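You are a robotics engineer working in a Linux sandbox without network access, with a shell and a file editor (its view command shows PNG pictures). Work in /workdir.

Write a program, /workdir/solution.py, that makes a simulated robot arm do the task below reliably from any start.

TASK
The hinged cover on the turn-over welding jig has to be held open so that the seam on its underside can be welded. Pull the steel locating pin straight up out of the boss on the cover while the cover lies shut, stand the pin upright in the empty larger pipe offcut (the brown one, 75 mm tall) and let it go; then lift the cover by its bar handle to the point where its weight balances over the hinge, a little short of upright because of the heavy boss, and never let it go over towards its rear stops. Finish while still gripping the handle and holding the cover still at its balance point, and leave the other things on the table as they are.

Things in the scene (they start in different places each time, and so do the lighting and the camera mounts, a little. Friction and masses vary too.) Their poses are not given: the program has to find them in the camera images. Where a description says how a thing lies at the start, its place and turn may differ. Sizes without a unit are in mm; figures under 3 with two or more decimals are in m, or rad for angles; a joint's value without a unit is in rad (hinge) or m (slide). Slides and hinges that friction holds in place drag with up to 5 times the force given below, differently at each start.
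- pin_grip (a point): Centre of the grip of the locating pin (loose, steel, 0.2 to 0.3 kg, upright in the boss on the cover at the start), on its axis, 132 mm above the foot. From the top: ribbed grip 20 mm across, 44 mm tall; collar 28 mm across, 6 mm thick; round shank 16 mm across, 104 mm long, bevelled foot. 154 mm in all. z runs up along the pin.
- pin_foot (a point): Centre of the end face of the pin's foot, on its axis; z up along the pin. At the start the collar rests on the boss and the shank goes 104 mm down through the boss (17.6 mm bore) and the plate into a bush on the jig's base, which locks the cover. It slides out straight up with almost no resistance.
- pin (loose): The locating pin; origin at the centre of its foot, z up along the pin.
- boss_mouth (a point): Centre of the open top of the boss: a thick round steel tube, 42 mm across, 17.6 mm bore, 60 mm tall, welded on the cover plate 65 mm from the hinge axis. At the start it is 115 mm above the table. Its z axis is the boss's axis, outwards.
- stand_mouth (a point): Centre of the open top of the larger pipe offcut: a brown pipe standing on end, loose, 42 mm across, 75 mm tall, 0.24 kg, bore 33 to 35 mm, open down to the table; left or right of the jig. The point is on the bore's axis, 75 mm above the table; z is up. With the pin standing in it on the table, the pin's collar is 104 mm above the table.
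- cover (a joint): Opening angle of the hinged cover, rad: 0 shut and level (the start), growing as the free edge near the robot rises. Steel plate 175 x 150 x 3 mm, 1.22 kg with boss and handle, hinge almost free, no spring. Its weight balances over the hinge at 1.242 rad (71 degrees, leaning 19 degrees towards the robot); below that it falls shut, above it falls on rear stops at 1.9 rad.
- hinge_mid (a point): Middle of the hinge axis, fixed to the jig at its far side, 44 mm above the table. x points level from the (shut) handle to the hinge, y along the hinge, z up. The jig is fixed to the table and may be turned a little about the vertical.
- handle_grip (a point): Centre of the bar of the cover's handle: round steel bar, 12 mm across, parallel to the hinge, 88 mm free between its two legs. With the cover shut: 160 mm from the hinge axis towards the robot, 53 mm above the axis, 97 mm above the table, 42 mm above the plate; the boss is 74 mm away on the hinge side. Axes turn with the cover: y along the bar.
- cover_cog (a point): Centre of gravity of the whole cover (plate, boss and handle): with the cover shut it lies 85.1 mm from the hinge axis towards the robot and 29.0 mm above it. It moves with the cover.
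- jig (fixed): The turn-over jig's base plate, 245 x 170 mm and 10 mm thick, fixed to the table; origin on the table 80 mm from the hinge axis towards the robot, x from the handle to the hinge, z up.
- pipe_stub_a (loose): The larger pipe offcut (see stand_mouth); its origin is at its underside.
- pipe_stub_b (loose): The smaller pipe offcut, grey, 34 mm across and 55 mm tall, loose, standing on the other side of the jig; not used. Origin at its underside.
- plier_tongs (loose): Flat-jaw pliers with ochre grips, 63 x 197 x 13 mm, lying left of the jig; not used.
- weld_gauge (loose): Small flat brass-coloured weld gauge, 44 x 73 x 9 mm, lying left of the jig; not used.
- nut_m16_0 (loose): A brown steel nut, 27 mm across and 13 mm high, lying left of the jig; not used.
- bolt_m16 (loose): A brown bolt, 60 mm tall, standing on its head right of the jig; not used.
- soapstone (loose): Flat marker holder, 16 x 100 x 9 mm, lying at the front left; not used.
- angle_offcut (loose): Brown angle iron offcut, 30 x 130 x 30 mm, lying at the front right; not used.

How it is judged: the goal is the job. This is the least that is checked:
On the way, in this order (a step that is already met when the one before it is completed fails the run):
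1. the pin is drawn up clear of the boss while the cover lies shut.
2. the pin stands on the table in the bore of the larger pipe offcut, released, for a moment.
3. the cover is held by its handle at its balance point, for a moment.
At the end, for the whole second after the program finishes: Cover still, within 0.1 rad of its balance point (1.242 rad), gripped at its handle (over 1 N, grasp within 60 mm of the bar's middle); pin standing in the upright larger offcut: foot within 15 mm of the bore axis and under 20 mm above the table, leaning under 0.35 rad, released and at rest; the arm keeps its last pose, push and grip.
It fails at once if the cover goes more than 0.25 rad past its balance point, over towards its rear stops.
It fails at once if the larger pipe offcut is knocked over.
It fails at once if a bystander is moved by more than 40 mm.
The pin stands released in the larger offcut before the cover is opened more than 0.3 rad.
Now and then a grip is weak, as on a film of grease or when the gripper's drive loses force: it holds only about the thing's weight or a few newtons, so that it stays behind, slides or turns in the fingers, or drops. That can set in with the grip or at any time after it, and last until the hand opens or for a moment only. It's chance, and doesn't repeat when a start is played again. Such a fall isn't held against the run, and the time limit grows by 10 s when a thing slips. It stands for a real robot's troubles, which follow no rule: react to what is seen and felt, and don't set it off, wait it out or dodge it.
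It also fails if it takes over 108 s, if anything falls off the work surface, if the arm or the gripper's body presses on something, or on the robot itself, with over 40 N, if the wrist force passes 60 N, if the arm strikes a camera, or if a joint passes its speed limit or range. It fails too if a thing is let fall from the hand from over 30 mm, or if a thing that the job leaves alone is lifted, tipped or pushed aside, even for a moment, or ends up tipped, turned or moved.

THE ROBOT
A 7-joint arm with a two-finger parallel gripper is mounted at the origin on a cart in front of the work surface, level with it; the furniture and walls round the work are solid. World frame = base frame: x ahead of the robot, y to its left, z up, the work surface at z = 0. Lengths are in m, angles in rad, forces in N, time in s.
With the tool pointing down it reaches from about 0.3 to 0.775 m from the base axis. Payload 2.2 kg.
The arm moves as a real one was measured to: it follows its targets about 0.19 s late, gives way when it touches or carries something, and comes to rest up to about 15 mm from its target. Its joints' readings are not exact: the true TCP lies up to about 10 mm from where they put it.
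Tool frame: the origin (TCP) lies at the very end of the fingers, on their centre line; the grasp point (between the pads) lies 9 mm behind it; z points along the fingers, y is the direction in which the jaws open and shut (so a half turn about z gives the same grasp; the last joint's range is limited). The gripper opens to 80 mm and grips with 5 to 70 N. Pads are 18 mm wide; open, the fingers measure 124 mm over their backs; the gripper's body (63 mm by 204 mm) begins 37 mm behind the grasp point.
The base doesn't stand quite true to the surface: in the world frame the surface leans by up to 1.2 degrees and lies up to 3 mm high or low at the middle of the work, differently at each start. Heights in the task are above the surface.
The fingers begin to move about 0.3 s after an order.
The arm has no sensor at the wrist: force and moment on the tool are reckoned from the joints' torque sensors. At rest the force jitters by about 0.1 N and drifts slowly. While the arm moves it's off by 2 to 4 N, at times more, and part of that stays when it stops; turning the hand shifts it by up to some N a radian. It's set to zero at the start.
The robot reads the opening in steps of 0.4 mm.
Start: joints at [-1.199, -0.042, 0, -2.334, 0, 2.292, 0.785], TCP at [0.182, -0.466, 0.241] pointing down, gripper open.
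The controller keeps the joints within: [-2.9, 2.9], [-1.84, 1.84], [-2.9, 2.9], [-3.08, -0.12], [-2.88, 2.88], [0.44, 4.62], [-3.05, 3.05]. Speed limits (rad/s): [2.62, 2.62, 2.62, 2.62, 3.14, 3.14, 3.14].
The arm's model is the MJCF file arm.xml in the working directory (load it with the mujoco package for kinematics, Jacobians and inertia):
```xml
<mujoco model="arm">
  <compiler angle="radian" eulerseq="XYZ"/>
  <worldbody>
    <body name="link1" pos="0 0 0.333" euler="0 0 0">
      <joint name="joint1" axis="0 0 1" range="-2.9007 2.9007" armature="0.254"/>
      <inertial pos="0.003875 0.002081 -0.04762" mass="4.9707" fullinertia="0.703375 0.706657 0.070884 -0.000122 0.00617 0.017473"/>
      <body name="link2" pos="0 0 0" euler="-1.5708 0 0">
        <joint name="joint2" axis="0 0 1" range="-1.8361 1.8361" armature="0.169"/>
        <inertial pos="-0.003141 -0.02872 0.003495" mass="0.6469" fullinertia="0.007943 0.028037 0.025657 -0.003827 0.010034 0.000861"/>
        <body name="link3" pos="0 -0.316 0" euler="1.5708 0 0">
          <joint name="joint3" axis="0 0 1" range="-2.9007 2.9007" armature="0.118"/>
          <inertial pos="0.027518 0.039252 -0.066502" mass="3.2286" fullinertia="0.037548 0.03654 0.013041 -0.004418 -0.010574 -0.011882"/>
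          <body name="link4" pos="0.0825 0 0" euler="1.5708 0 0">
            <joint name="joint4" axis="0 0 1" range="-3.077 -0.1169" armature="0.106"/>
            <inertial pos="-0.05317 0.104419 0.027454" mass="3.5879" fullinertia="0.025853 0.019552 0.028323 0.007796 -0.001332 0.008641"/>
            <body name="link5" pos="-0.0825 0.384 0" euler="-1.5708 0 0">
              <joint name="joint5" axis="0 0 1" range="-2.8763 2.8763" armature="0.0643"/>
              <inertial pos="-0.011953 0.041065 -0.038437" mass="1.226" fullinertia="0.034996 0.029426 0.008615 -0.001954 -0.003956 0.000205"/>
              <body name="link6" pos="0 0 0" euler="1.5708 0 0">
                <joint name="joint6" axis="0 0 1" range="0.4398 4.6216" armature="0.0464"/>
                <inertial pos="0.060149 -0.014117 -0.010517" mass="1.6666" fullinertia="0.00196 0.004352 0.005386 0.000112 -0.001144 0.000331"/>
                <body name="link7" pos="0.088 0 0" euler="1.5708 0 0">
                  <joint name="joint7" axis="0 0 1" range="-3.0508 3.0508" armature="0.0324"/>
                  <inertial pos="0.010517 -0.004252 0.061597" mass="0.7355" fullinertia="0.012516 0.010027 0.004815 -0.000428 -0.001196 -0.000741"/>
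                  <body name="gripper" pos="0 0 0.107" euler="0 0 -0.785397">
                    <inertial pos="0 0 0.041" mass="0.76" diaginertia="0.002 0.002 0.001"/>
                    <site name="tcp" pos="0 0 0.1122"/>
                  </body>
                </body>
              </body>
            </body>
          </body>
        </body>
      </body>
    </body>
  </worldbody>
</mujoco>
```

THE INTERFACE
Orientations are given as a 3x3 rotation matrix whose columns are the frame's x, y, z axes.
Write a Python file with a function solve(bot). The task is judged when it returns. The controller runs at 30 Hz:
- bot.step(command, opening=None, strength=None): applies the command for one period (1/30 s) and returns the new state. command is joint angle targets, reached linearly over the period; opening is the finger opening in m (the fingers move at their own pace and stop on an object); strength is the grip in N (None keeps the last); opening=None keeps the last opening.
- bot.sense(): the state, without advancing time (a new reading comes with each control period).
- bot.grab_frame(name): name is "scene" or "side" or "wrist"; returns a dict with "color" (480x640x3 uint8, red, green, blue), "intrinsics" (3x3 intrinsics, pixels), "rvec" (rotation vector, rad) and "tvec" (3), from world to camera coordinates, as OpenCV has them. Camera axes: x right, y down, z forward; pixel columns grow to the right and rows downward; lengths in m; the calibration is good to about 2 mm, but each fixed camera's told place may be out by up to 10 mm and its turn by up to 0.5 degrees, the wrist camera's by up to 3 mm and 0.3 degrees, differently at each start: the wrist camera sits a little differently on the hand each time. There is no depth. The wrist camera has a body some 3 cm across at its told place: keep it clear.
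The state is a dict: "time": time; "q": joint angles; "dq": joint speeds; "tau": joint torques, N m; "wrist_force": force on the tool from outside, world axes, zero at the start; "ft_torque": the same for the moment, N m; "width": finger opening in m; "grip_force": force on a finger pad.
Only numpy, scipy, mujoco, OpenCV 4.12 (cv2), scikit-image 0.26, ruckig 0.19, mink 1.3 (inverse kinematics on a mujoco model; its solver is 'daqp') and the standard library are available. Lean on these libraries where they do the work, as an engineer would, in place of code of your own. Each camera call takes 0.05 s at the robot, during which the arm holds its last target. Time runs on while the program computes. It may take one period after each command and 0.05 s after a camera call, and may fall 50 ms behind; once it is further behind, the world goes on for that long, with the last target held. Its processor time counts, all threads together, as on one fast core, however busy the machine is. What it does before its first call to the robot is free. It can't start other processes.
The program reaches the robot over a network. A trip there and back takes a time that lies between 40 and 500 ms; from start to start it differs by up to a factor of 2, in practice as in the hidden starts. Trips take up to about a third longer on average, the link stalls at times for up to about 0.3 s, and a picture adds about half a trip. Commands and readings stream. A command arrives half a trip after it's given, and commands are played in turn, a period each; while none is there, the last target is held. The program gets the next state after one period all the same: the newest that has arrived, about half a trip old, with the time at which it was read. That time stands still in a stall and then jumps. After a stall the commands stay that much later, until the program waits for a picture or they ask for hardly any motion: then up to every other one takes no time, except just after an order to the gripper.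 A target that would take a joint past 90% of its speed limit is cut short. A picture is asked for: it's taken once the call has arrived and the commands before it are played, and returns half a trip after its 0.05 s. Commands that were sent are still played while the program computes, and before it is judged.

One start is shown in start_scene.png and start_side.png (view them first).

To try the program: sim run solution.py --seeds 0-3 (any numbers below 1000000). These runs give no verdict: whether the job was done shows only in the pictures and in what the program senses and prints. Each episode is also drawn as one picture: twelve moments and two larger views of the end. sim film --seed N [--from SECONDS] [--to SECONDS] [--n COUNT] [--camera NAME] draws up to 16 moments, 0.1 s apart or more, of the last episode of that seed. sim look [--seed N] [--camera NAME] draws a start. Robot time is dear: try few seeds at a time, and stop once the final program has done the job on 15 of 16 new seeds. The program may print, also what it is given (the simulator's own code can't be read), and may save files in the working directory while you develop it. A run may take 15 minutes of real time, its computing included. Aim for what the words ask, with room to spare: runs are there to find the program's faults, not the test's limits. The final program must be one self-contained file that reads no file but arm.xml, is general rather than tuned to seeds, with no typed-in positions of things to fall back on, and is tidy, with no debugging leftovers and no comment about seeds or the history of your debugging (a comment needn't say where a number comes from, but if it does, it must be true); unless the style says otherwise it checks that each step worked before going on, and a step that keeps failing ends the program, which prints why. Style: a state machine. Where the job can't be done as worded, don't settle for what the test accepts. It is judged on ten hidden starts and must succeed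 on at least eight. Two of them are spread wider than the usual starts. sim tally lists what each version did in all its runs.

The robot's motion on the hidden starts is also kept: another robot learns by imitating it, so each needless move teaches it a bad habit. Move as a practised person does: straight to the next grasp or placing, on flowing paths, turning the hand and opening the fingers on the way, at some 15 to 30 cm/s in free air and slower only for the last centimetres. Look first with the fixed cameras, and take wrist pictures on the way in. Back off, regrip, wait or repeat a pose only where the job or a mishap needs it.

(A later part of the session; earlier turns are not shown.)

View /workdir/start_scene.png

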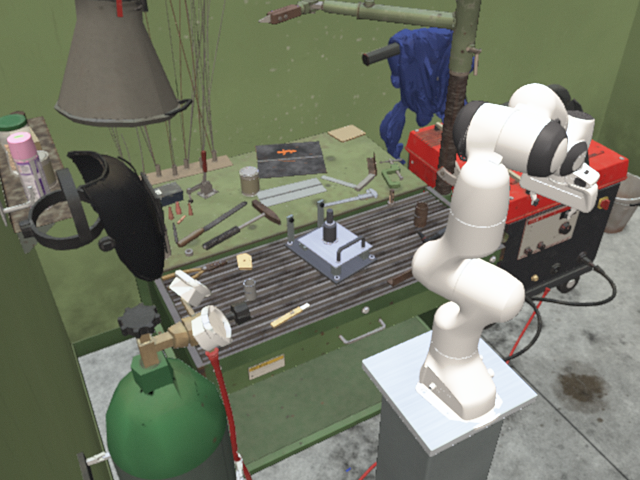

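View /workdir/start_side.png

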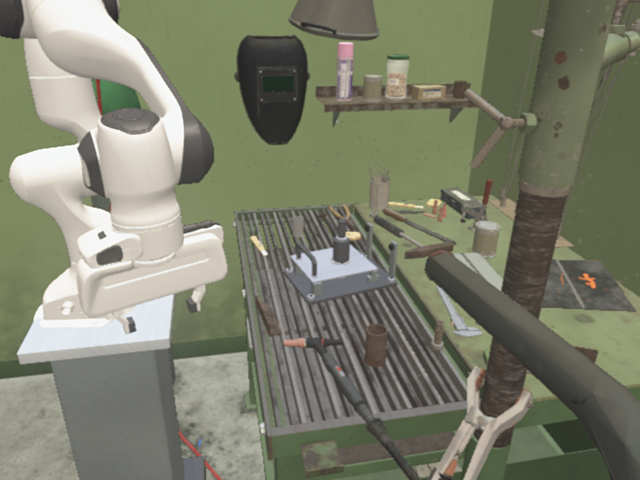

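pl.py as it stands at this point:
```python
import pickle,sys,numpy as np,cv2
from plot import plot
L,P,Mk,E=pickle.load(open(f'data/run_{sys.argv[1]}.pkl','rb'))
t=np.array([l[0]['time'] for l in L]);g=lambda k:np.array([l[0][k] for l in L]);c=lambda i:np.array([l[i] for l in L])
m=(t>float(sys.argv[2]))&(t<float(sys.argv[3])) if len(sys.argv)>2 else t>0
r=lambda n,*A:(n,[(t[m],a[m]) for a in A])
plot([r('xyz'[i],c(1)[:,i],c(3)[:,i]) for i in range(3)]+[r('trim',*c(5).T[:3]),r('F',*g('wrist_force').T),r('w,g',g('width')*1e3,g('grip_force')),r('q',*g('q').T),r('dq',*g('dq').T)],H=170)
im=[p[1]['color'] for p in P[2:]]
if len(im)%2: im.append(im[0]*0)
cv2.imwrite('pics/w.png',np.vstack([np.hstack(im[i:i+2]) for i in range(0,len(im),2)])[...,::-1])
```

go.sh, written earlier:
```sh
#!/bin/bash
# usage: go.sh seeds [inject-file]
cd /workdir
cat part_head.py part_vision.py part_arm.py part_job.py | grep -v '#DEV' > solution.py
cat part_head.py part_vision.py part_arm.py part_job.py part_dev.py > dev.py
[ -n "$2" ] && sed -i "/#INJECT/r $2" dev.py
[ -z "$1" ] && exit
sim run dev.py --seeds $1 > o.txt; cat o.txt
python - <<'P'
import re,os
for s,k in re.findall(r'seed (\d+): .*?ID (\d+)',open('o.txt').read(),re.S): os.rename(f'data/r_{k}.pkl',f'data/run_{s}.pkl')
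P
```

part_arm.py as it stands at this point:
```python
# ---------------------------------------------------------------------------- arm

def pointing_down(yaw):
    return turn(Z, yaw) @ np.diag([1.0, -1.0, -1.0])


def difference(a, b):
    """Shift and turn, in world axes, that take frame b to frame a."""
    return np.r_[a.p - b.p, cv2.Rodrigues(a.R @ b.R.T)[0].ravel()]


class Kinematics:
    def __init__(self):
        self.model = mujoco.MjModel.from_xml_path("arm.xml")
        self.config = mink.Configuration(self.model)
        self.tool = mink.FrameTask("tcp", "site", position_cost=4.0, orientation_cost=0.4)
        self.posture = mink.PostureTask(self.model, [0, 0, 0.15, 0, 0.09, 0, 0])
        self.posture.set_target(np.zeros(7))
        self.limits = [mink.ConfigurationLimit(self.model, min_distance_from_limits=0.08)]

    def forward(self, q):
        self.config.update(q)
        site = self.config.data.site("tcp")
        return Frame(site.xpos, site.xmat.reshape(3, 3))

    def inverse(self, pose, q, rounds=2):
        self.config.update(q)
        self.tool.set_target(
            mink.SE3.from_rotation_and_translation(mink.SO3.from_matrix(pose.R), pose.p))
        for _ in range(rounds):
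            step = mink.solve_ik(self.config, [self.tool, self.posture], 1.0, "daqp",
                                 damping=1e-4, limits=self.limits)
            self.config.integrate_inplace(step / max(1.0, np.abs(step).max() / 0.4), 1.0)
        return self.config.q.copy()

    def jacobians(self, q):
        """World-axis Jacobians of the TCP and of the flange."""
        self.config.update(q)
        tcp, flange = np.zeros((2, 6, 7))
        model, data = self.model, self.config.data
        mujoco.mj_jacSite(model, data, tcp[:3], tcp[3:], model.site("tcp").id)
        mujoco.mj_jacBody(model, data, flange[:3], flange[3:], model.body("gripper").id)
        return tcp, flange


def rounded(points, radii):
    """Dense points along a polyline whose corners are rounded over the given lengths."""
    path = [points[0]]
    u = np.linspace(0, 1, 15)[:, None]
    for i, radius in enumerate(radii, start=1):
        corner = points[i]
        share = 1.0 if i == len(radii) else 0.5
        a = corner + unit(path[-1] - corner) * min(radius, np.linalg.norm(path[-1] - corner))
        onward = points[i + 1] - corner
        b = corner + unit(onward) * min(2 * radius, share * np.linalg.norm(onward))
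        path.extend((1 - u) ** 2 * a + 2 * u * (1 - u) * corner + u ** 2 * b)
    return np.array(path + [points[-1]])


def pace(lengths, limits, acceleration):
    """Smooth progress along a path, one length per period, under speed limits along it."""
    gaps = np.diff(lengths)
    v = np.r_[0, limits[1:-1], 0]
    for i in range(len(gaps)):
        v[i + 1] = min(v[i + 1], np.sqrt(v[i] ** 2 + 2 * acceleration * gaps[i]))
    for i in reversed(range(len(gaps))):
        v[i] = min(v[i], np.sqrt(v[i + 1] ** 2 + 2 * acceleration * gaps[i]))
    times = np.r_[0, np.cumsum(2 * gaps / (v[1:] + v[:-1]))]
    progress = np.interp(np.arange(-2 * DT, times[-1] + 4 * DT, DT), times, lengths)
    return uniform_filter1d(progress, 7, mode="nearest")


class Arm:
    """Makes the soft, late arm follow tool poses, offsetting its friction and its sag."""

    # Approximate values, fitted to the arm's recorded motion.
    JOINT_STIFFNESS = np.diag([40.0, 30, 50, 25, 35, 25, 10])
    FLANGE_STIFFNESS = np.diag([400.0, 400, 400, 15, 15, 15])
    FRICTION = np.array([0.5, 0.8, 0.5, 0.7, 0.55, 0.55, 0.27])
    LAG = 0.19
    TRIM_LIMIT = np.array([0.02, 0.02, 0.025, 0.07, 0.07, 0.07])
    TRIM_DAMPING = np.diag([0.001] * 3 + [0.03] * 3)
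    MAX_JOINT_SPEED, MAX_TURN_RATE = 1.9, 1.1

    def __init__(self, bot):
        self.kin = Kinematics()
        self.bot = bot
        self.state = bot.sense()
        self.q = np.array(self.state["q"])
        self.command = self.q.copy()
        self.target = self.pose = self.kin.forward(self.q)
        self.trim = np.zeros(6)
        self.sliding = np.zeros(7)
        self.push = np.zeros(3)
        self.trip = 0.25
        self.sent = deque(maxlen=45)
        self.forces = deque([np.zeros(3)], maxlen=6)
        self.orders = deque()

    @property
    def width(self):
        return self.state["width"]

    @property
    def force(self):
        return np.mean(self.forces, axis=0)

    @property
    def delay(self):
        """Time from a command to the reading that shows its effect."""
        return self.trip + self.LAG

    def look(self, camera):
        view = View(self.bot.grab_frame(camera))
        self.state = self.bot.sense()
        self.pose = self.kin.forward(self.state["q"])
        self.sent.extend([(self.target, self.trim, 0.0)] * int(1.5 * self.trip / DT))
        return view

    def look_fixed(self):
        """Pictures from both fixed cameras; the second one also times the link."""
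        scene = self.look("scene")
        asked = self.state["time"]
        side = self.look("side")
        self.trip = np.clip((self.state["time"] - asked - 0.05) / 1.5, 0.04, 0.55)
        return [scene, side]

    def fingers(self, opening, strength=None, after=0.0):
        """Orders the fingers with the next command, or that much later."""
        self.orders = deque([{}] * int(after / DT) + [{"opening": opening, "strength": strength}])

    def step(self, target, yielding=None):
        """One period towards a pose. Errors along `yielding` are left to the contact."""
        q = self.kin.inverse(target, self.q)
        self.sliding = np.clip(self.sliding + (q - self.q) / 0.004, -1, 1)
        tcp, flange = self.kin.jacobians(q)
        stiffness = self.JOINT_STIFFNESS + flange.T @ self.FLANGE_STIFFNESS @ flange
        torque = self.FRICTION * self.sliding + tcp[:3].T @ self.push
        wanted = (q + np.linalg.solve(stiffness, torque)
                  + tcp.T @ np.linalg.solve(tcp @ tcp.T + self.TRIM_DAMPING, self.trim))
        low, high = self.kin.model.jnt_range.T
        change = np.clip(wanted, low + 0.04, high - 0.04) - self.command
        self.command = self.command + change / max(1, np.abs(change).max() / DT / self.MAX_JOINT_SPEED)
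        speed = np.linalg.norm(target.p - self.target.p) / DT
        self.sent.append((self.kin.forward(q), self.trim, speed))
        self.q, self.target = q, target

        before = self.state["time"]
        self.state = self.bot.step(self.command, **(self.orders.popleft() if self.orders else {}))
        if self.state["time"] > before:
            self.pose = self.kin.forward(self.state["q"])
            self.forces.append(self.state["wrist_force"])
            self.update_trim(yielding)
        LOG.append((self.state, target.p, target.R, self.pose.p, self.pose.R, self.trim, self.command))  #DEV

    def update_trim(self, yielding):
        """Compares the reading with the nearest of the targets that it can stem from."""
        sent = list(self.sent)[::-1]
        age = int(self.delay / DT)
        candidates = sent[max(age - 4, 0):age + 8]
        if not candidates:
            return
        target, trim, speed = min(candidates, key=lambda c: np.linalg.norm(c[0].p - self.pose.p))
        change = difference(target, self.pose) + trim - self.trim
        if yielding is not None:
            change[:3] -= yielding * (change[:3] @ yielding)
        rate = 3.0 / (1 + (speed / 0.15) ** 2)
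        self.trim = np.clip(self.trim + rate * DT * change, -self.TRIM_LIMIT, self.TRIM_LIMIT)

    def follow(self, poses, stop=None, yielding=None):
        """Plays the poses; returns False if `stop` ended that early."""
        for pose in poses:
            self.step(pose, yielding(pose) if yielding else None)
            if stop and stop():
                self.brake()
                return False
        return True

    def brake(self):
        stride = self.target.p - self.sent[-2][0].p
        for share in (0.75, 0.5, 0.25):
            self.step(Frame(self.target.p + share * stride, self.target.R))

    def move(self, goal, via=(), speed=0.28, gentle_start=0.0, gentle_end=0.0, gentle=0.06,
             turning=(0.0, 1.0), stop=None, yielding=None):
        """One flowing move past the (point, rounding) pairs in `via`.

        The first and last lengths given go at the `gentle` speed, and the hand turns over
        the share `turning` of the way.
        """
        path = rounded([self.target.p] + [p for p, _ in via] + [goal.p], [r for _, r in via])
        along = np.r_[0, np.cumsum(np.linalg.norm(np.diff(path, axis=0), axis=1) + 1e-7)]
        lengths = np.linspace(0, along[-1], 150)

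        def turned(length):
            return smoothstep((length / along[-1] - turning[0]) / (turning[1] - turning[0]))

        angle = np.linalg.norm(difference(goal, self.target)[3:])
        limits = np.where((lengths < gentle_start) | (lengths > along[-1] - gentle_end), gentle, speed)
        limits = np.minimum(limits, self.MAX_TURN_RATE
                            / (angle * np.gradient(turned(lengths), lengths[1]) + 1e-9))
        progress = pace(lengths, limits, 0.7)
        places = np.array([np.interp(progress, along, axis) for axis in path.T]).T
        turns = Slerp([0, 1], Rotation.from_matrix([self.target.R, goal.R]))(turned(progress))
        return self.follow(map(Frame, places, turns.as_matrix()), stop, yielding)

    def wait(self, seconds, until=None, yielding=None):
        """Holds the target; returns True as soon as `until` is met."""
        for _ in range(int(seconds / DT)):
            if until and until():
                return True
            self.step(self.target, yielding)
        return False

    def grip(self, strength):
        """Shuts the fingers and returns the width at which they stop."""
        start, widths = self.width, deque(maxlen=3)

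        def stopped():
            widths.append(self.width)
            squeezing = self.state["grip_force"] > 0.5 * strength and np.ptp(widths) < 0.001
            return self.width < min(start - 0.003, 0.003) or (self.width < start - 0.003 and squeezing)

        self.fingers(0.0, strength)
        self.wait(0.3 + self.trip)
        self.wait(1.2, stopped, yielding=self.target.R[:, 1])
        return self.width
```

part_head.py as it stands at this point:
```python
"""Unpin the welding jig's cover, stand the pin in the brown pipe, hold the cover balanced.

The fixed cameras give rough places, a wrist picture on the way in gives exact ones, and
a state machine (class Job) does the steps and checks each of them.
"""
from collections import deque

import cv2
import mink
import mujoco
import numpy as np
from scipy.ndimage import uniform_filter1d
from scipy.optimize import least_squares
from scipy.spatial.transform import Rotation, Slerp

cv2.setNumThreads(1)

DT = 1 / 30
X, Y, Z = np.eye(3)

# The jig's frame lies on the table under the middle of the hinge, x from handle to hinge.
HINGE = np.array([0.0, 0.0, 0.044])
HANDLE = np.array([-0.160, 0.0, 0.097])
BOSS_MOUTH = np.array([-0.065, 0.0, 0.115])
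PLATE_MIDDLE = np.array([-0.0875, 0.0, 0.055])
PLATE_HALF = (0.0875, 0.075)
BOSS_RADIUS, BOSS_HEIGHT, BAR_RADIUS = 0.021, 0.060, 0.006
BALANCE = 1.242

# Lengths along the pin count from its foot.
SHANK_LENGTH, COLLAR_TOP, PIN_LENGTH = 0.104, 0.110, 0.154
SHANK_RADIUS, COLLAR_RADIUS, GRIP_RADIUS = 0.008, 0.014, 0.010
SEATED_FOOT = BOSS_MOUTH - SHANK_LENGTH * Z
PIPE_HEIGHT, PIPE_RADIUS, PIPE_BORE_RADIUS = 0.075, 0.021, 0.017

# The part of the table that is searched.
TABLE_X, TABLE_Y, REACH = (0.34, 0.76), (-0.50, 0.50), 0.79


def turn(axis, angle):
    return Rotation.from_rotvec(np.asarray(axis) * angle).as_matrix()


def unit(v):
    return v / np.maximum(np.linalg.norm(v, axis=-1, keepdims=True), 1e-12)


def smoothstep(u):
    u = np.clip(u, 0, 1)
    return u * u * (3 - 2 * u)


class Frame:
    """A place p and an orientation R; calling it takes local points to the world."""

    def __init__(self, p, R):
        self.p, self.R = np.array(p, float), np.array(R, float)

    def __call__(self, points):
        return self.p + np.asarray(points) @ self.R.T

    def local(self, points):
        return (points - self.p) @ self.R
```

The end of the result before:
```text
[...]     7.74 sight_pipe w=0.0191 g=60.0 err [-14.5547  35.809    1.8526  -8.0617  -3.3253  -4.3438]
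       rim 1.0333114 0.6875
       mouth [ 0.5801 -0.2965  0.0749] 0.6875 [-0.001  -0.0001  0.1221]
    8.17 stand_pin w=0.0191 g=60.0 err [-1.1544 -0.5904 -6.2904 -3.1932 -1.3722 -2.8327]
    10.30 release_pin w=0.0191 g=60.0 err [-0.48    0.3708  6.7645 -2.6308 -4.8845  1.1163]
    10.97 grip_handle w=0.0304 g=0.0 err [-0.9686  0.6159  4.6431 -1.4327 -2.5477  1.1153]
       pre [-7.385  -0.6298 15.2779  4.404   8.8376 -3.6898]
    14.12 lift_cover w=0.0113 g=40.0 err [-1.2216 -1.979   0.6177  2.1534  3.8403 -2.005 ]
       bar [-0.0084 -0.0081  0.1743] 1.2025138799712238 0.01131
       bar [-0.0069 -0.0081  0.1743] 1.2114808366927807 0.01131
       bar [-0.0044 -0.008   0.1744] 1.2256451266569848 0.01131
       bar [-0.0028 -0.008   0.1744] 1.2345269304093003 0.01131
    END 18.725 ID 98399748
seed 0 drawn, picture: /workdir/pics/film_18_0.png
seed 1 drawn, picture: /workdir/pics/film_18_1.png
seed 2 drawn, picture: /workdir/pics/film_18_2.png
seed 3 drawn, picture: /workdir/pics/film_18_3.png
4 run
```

```bash
cd /workdir; python pl.py 2 4 21
```

View /workdir/pics/z.png

View /workdir/pics/w.png

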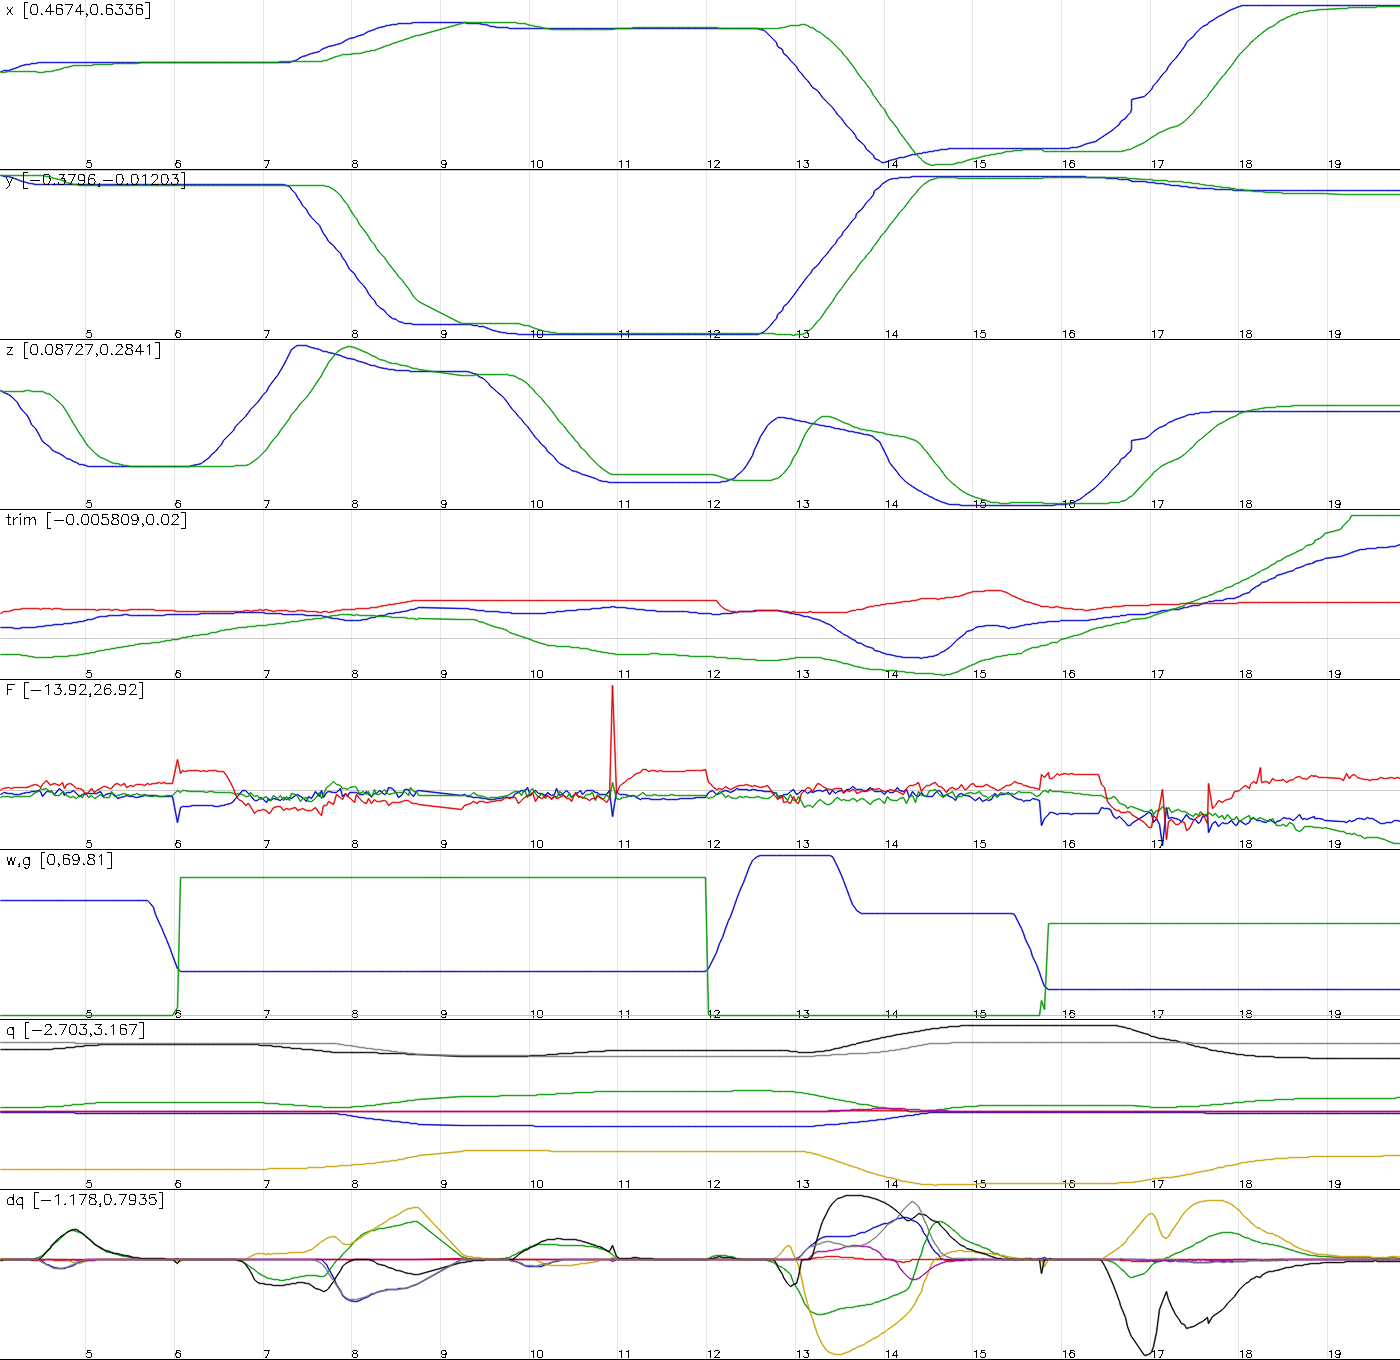

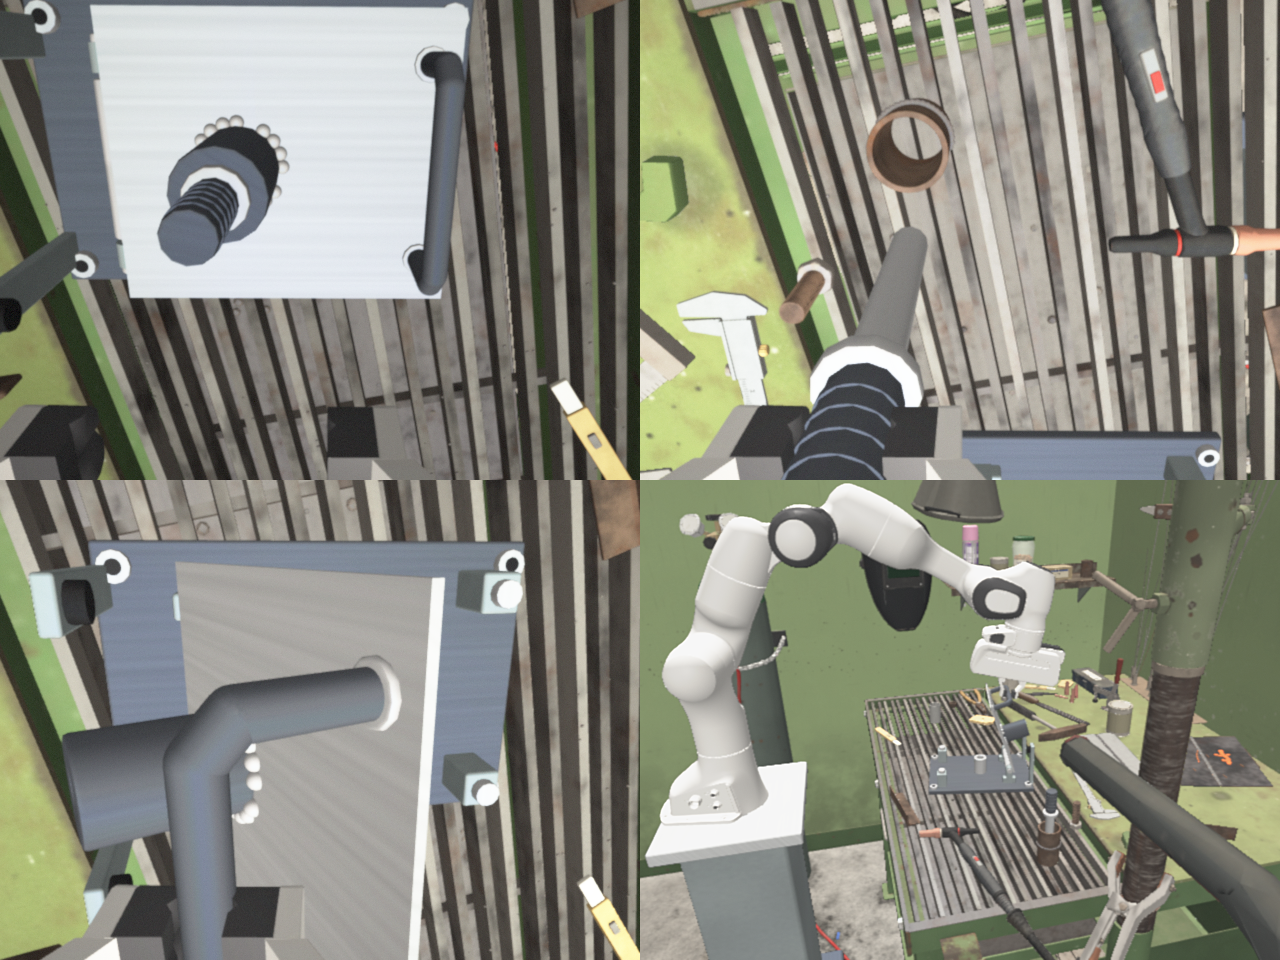

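```bash
cd /workdir; python - <<'E'
s=open('part_arm.py').read()
s=s.replace("""    FRICTION =""","""    JOINT_DAMPING = np.diag([4.0, 6, 5, 5, 3, 2, 1])
    FLANGE_DAMPING = np.diag([37.0, 37, 37, 2, 2, 2])
    FRICTION =""").replace("    LAG = 0.19\n","    LAG, DAMPING_LAG = 0.18, 0.11\n")
s=s.replace("""        torque = self.FRICTION * self.sliding + tcp[:3].T @ self.push
        wanted = (q + np.linalg.solve(stiffness, torque)
""","""        damping = self.JOINT_DAMPING + flange.T @ self.FLANGE_DAMPING @ flange
        torque = self.FRICTION * self.sliding + damping @ dq + tcp[:3].T @ self.push
        # With every joint equally late, the tool stays on its path.
        wanted = (q - self.DAMPING_LAG * dq + np.linalg.solve(stiffness, torque)
""").replace("        self.sliding = np.clip(self.sliding + (q - self.q) / 0.004, -1, 1)\n","        dq = (q - self.q) / DT\n        self.sliding = np.clip(self.sliding + dq * DT / 0.004, -1, 1)\n")
s=s.replace("""    def step(self, target, yielding=None):
        \"\"\"One period towards a pose. Errors along `yielding` are left to the contact.\"\"\"""","""    def step(self, target):
        \"\"\"One period towards a pose.\"\"\"""")
s=s.replace("self.update_trim(yielding)","self.update_trim()").replace("def update_trim(self, yielding)","def update_trim(self)")
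s=s.replace("""        if yielding is not None:
            change[:3] -= yielding * (change[:3] @ yielding)
        rate = 3.0 / (1 + (speed / 0.15) ** 2)
""","""        for direction in self.blocked:
            change[:3] -= direction * (change[:3] @ direction)
        if len(self.blocked) > 1:
            change[3:] = 0
        rate = 3.0 / (1 + (speed / 0.11) ** 2)
""")
s=s.replace("        self.push = np.zeros(3)\n","        self.push = np.zeros(3)   # force that the tool is to exert\n        self.blocked = []         # directions in which a contact holds the tool\n")
s=s.replace(", yielding=None","").replace("self.step(pose, yielding(pose) if yielding else None)","self.step(pose)").replace(", stop, yielding)",", stop)").replace("self.step(self.target, yielding)","self.step(self.target)")
s=s.replace("        self.wait(1.2, stopped, yielding=self.target.R[:, 1])\n","        self.wait(1.2, stopped)\n")
open('part_arm.py','w').write(s)

s=open('part_vision.py').read()
s+='''def pin_outline(eye, lowest=0.0, highest=PIN_LENGTH):
    """The edges of the pin between two lengths, as seen from `eye` in the pin's frame."""
    def near_half(length, radius, contrast):
        edge = ring_edge(length * Z, radius, 32, contrast)
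        return edge[np.argsort(edge[:, :2] @ eye[:2])[16:]]

    parts = [rod_edges((COLLAR_TOP + 0.002) * Z, highest * Z, GRIP_RADIUS, eye, 8, -1),
             near_half(COLLAR_TOP, COLLAR_RADIUS, 1), near_half(COLLAR_TOP, GRIP_RADIUS, -1)]
    if highest == PIN_LENGTH:
        parts.append(ring_edge(PIN_LENGTH * Z, GRIP_RADIUS, 24, 0))
    if lowest == 0:
        parts += [rod_edges(0.003 * Z, 0.088 * Z, SHANK_RADIUS, eye, 20, 0),
                  near_half(0.003, SHANK_RADIUS, 0)]
    return np.vstack(parts)


def outline_contrast(view, outline, frames):
    """For each frame, how strong the picture's edges are along the outline (0 to 1)."""
    points, tangents, contrast = outline[:, :3], outline[:, 3:6], outline[:, 6]
    pixels = view.project(np.array([frame(points) for frame in frames]))
    ahead = view.project(np.array([frame(points + 1e-3 * tangents) for frame in frames]))
    outward = 2.5 * unit(ahead - pixels)[..., ::-1] * [-1, 1]
    fall = sample(view.gray, pixels - outward) - sample(view.gray, pixels + outward)
    return np.tanh(np.where(contrast == 0, np.abs(fall) / 2, fall * contrast) / 50).mean(axis=1)


def refine_held_pin(view, pin, gripped):
    """The frame of the pin, which may have slid or swung about the length `gripped`."""
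    outline = pin_outline(pin.local(view.eye), highest=COLLAR_TOP + 0.01)
    pivot = pin(gripped * Z)
    frames = [Frame(pivot - (gripped + slide) * R[:, 2], R)
              for R in (pin.R @ turn(Y, swing) for swing in np.linspace(-0.3, 0.3, 21))
              for slide in np.arange(-0.008, 0.030, 0.001)]
    best = frames[outline_contrast(view, outline, frames).argmax()]
    outline[:, 2] -= gripped
    fitted, share = fit_outline(view, view.gray, outline, Frame(best(gripped * Z), best.R),
                                [0.001, 0.002, 0.002, 0.01, 0.02, 1e-3], (12, 6, 3))
    return Frame(fitted(-gripped * Z), fitted.R), share


def standing_pin_share(view, pin, lean):
    """The share found of the head of a pin that stands at `pin`, leaning up to `lean`."""
    outline = pin_outline(pin.local(view.eye), lowest=SHANK_LENGTH)
    leans = np.linspace(-lean, lean, 2 * int(lean / 0.015) + 1)
    frames = [Frame(pin.p, pin.R @ cv2.Rodrigues(a * X + b * Y)[0]) for a in leans for b in leans]
    best = frames[outline_contrast(view, outline, frames).argmax()]
    return fit_outline(view, view.gray, outline, best, [0.003] * 3 + [0.03, 0.03, 1e-3], (5, 3))[1]


'''
open('part_vision.py','w').write(s)
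E
./go.sh; cat > t8.py <<'E'
from dev import *
import sys,time
ims=[]
for s in sys.argv[1:]:
    L,P,Mk,E=pickle.load(open(f'data/run_{s}.pkl','rb'))
    for i,pp,hp,hR,jp,jR in E:
        v=View(P[i][1]);k=Kinematics();tool=k.forward(P[i][2]['q'])
        pin=Frame(tool(hp),tool.R@np.diag([1,-1,-1.]));t=time.process_time()
        f,sh=refine_held_pin(v,pin,.131);t=time.process_time()-t
        j=Frame(jp,jR);seat=Frame(j(SEATED_FOOT),jR)
        print(s,hp,tool.local(f.p),tool.R.T@f.R[:,2],round(sh,2),round(t,3),'cam',tool.local(v.eye),standing_pin_share(View(P[2][1]),seat,.015),standing_pin_share(View(P[2][1]),Frame(seat.p-[.05,0,0],jR),.015))
        im=P[i][1]['color'].copy()
        for p in v.project(f(pin_outline(f.local(v.eye),highest=.12)[:,:3])): cv2.circle(im,tuple(np.round(p).astype(int).tolist()),1,(255,0,0),-1)
        ims.append(cv2.resize(im[180:,120:360],None,fx=2,fy=2))
cv2.imwrite('pics/z.png',np.hstack(ims[:4])[...,::-1])
E
python t8.py 0 1 2 3
```

View /workdir/pics/z.png

```text
0 [-0.0011 -0.0001  0.1221] [-0.046  -0.0002  0.1315] [ 0.3058  0.0083 -0.9521] 0.26 0.03 cam [ 0.0732  0.0265 -0.0929] 0.7222222222222222 0.09722222222222222
1 [-0.0014 -0.0005  0.1219] [0.0166 0.0021 0.1181] [-0.1402 -0.0294 -0.9897] 0.46 0.025 cam [ 0.0778  0.0243 -0.0922] 0.8333333333333334 0.08333333333333333
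2 [-0.0022 -0.0002  0.1222] [0.0385 0.0006 0.1265] [-0.2801 -0.0072 -0.9599] 0.32 0.032 cam [ 0.0724  0.0293 -0.093 ] 0.7361111111111112 0.013888888888888888
3 [-0.001  -0.0001  0.1221] [0.0484 0.0017 0.1423] [-0.3099 -0.0074 -0.9507] 0.27 0.024 cam [ 0.0712  0.0273 -0.0932] 0.8055555555555556 0.18055555555555555
```

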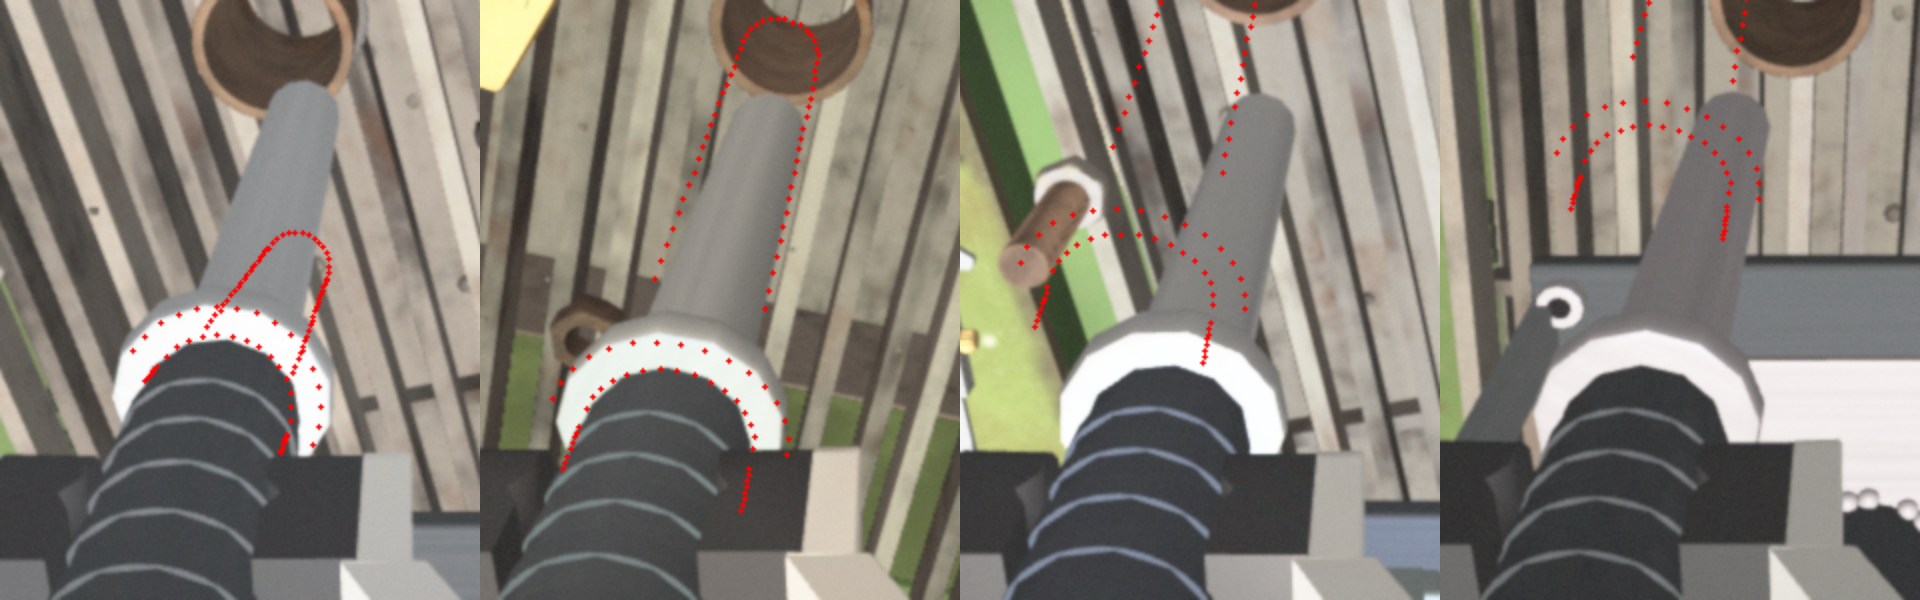

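```bash
cd /workdir; python - <<'E'
s=open('part_vision.py').read()
a=s.index("def pin_outline")
s=s[:a]+'''def near_half_ring(length, radius, eye, contrast):
    edge = ring_edge(length * Z, radius, 32, contrast)
    return edge[np.argsort(edge[:, :2] @ eye[:2])[16:]]


def head_outline(eye, top):
    """The pin's bright collar and its dark grip up to `top`; `eye` is in the pin's frame."""
    return np.vstack([rod_edges((COLLAR_TOP + 0.002) * Z, top * Z, GRIP_RADIUS, eye, 8, -1),
                      near_half_ring(COLLAR_TOP, COLLAR_RADIUS, eye, 1),
                      near_half_ring(COLLAR_TOP, GRIP_RADIUS, eye, -1)])


def shank_outline(eye):
    return np.vstack([rod_edges(BEVEL * Z, 0.085 * Z, SHANK_RADIUS, eye, 16, 0),
                      near_half_ring(BEVEL, SHANK_RADIUS, eye, 0)])


def outline_contrast(view, outline, frames):
    """For each frame, how strong the picture's edges are along the outline (up to 1)."""
    points, tangents, contrast = outline[:, :3], outline[:, 3:6], outline[:, 6]
    pixels = view.project(np.array([frame(points) for frame in frames]))
    ahead = view.project(np.array([frame(points + 1e-3 * tangents) for frame in frames]))
    outward = 2.5 * unit(ahead - pixels)[..., ::-1] * [-1, 1]
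    fall = sample(view.gray, pixels - outward) - sample(view.gray, pixels + outward)
    return np.tanh(np.where(contrast == 0, np.abs(fall) / 20, fall * contrast / 60)).mean(axis=1)


def shank_unevenness(view, frames):
    """For each frame, how much the shade changes along the shank; a true shank is even."""
    axis = np.linspace(0.002, 0.075, 30)[:, None] * Z
    shades = sample(view.color, view.project(np.array([frame(axis) for frame in frames])))
    deviation = np.abs(shades - np.median(shades, axis=1, keepdims=True)).max(axis=2)
    return np.tanh(deviation / 25).mean(axis=1)


def refine_held_pin(view, pin):
    """The frame of a pin that may have slid or swung in the fingers, and the share found."""
    eye = pin.local(view.eye)
    head, shank = head_outline(eye, COLLAR_TOP + 0.01), shank_outline(eye)
    frames = [Frame(pin([0, aside, -slide]), pin.R) for aside in np.arange(-0.005, 0.0051, 0.001)
              for slide in np.arange(-0.010, 0.032, 0.001)]
    collar = frames[outline_contrast(view, head, frames).argmax()](COLLAR_TOP * Z)
    swings = [pin.R @ turn(Y, swing) for swing in np.linspace(-0.25, 0.25, 51)]
    frames = [Frame(collar - COLLAR_TOP * R[:, 2], R) for R in swings]
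    R = swings[(outline_contrast(view, shank, frames) - shank_unevenness(view, frames)).argmax()]
    outline = np.vstack([head, shank])
    outline[:, 2] -= COLLAR_TOP
    fitted, share = fit_outline(view, view.gray, outline, Frame(collar, R),
                                [0.001, 0.002, 0.001, 0.01, 0.01, 1e-3], (6, 3))
    return Frame(fitted(-COLLAR_TOP * Z), fitted.R), share


def standing_pin_share(view, pin, lean):
    """The share found of the head of a pin that stands at `pin`, leaning up to `lean`."""
    outline = np.vstack([head_outline(pin.local(view.eye), PIN_LENGTH),
                         ring_edge(PIN_LENGTH * Z, GRIP_RADIUS, 24, 0)])
    leans = np.linspace(-lean, lean, 2 * round(lean / 0.015) + 1)
    frames = [Frame(pin.p, pin.R @ cv2.Rodrigues(a * X + b * Y)[0]) for a in leans for b in leans]
    best = frames[outline_contrast(view, outline, frames).argmax()]
    return fit_outline(view, view.gray, outline, best, [0.003] * 3 + [0.03, 0.03, 1e-3], (5, 3))[1]


'''
open('part_vision.py','w').write(s)
s=open('part_head.py').read()
s=s.replace("SHANK_LENGTH, COLLAR_TOP, PIN_LENGTH = 0.104,","BEVEL, SHANK_LENGTH, COLLAR_TOP, PIN_LENGTH = 0.003, 0.104,")
open('part_head.py','w').write(s)
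s=open('t8.py').read()
s=s.replace("tool=k.forward(P[i][2]['q'])","w=[p for p in P if p[0]=='wrist'];w=min(w,key=lambda p:abs(p[2]['dq']).max());c=View(w[1]).camera;T=k.forward(w[2]['q']);tool=Frame(v.camera(c.local(T.p)),v.camera.R@c.R.T@T.R)").replace(",pin,.131)",",pin)").replace("P[2][1]","P[i-1][1]")
open('t8.py','w').write(s)
E
./go.sh;python t8.py 0 1 2 3
```

View /workdir/pics/z.png

```text
0 [-0.0011 -0.0001  0.1221] [-0.0018  0.0011  0.1256] [ 0.0023 -0.0022 -1.    ] 0.72 0.015 cam [ 0.0759  0.0241 -0.0919] 0.7222222222222222 0.09722222222222222
Traceback (most recent call last):
  File "/workdir/t8.py", line 13, in <module>
    for p in v.project(f(pin_outline(f.local(v.eye),highest=.12)[:,:3])): cv2.circle(im,tuple(np.round(p).astype(int).tolist()),1,(255,0,0),-1)
                         ^^^^^^^^^^^
NameError: name 'pin_outline' is not defined. Did you mean: 'fit_outline'?
```

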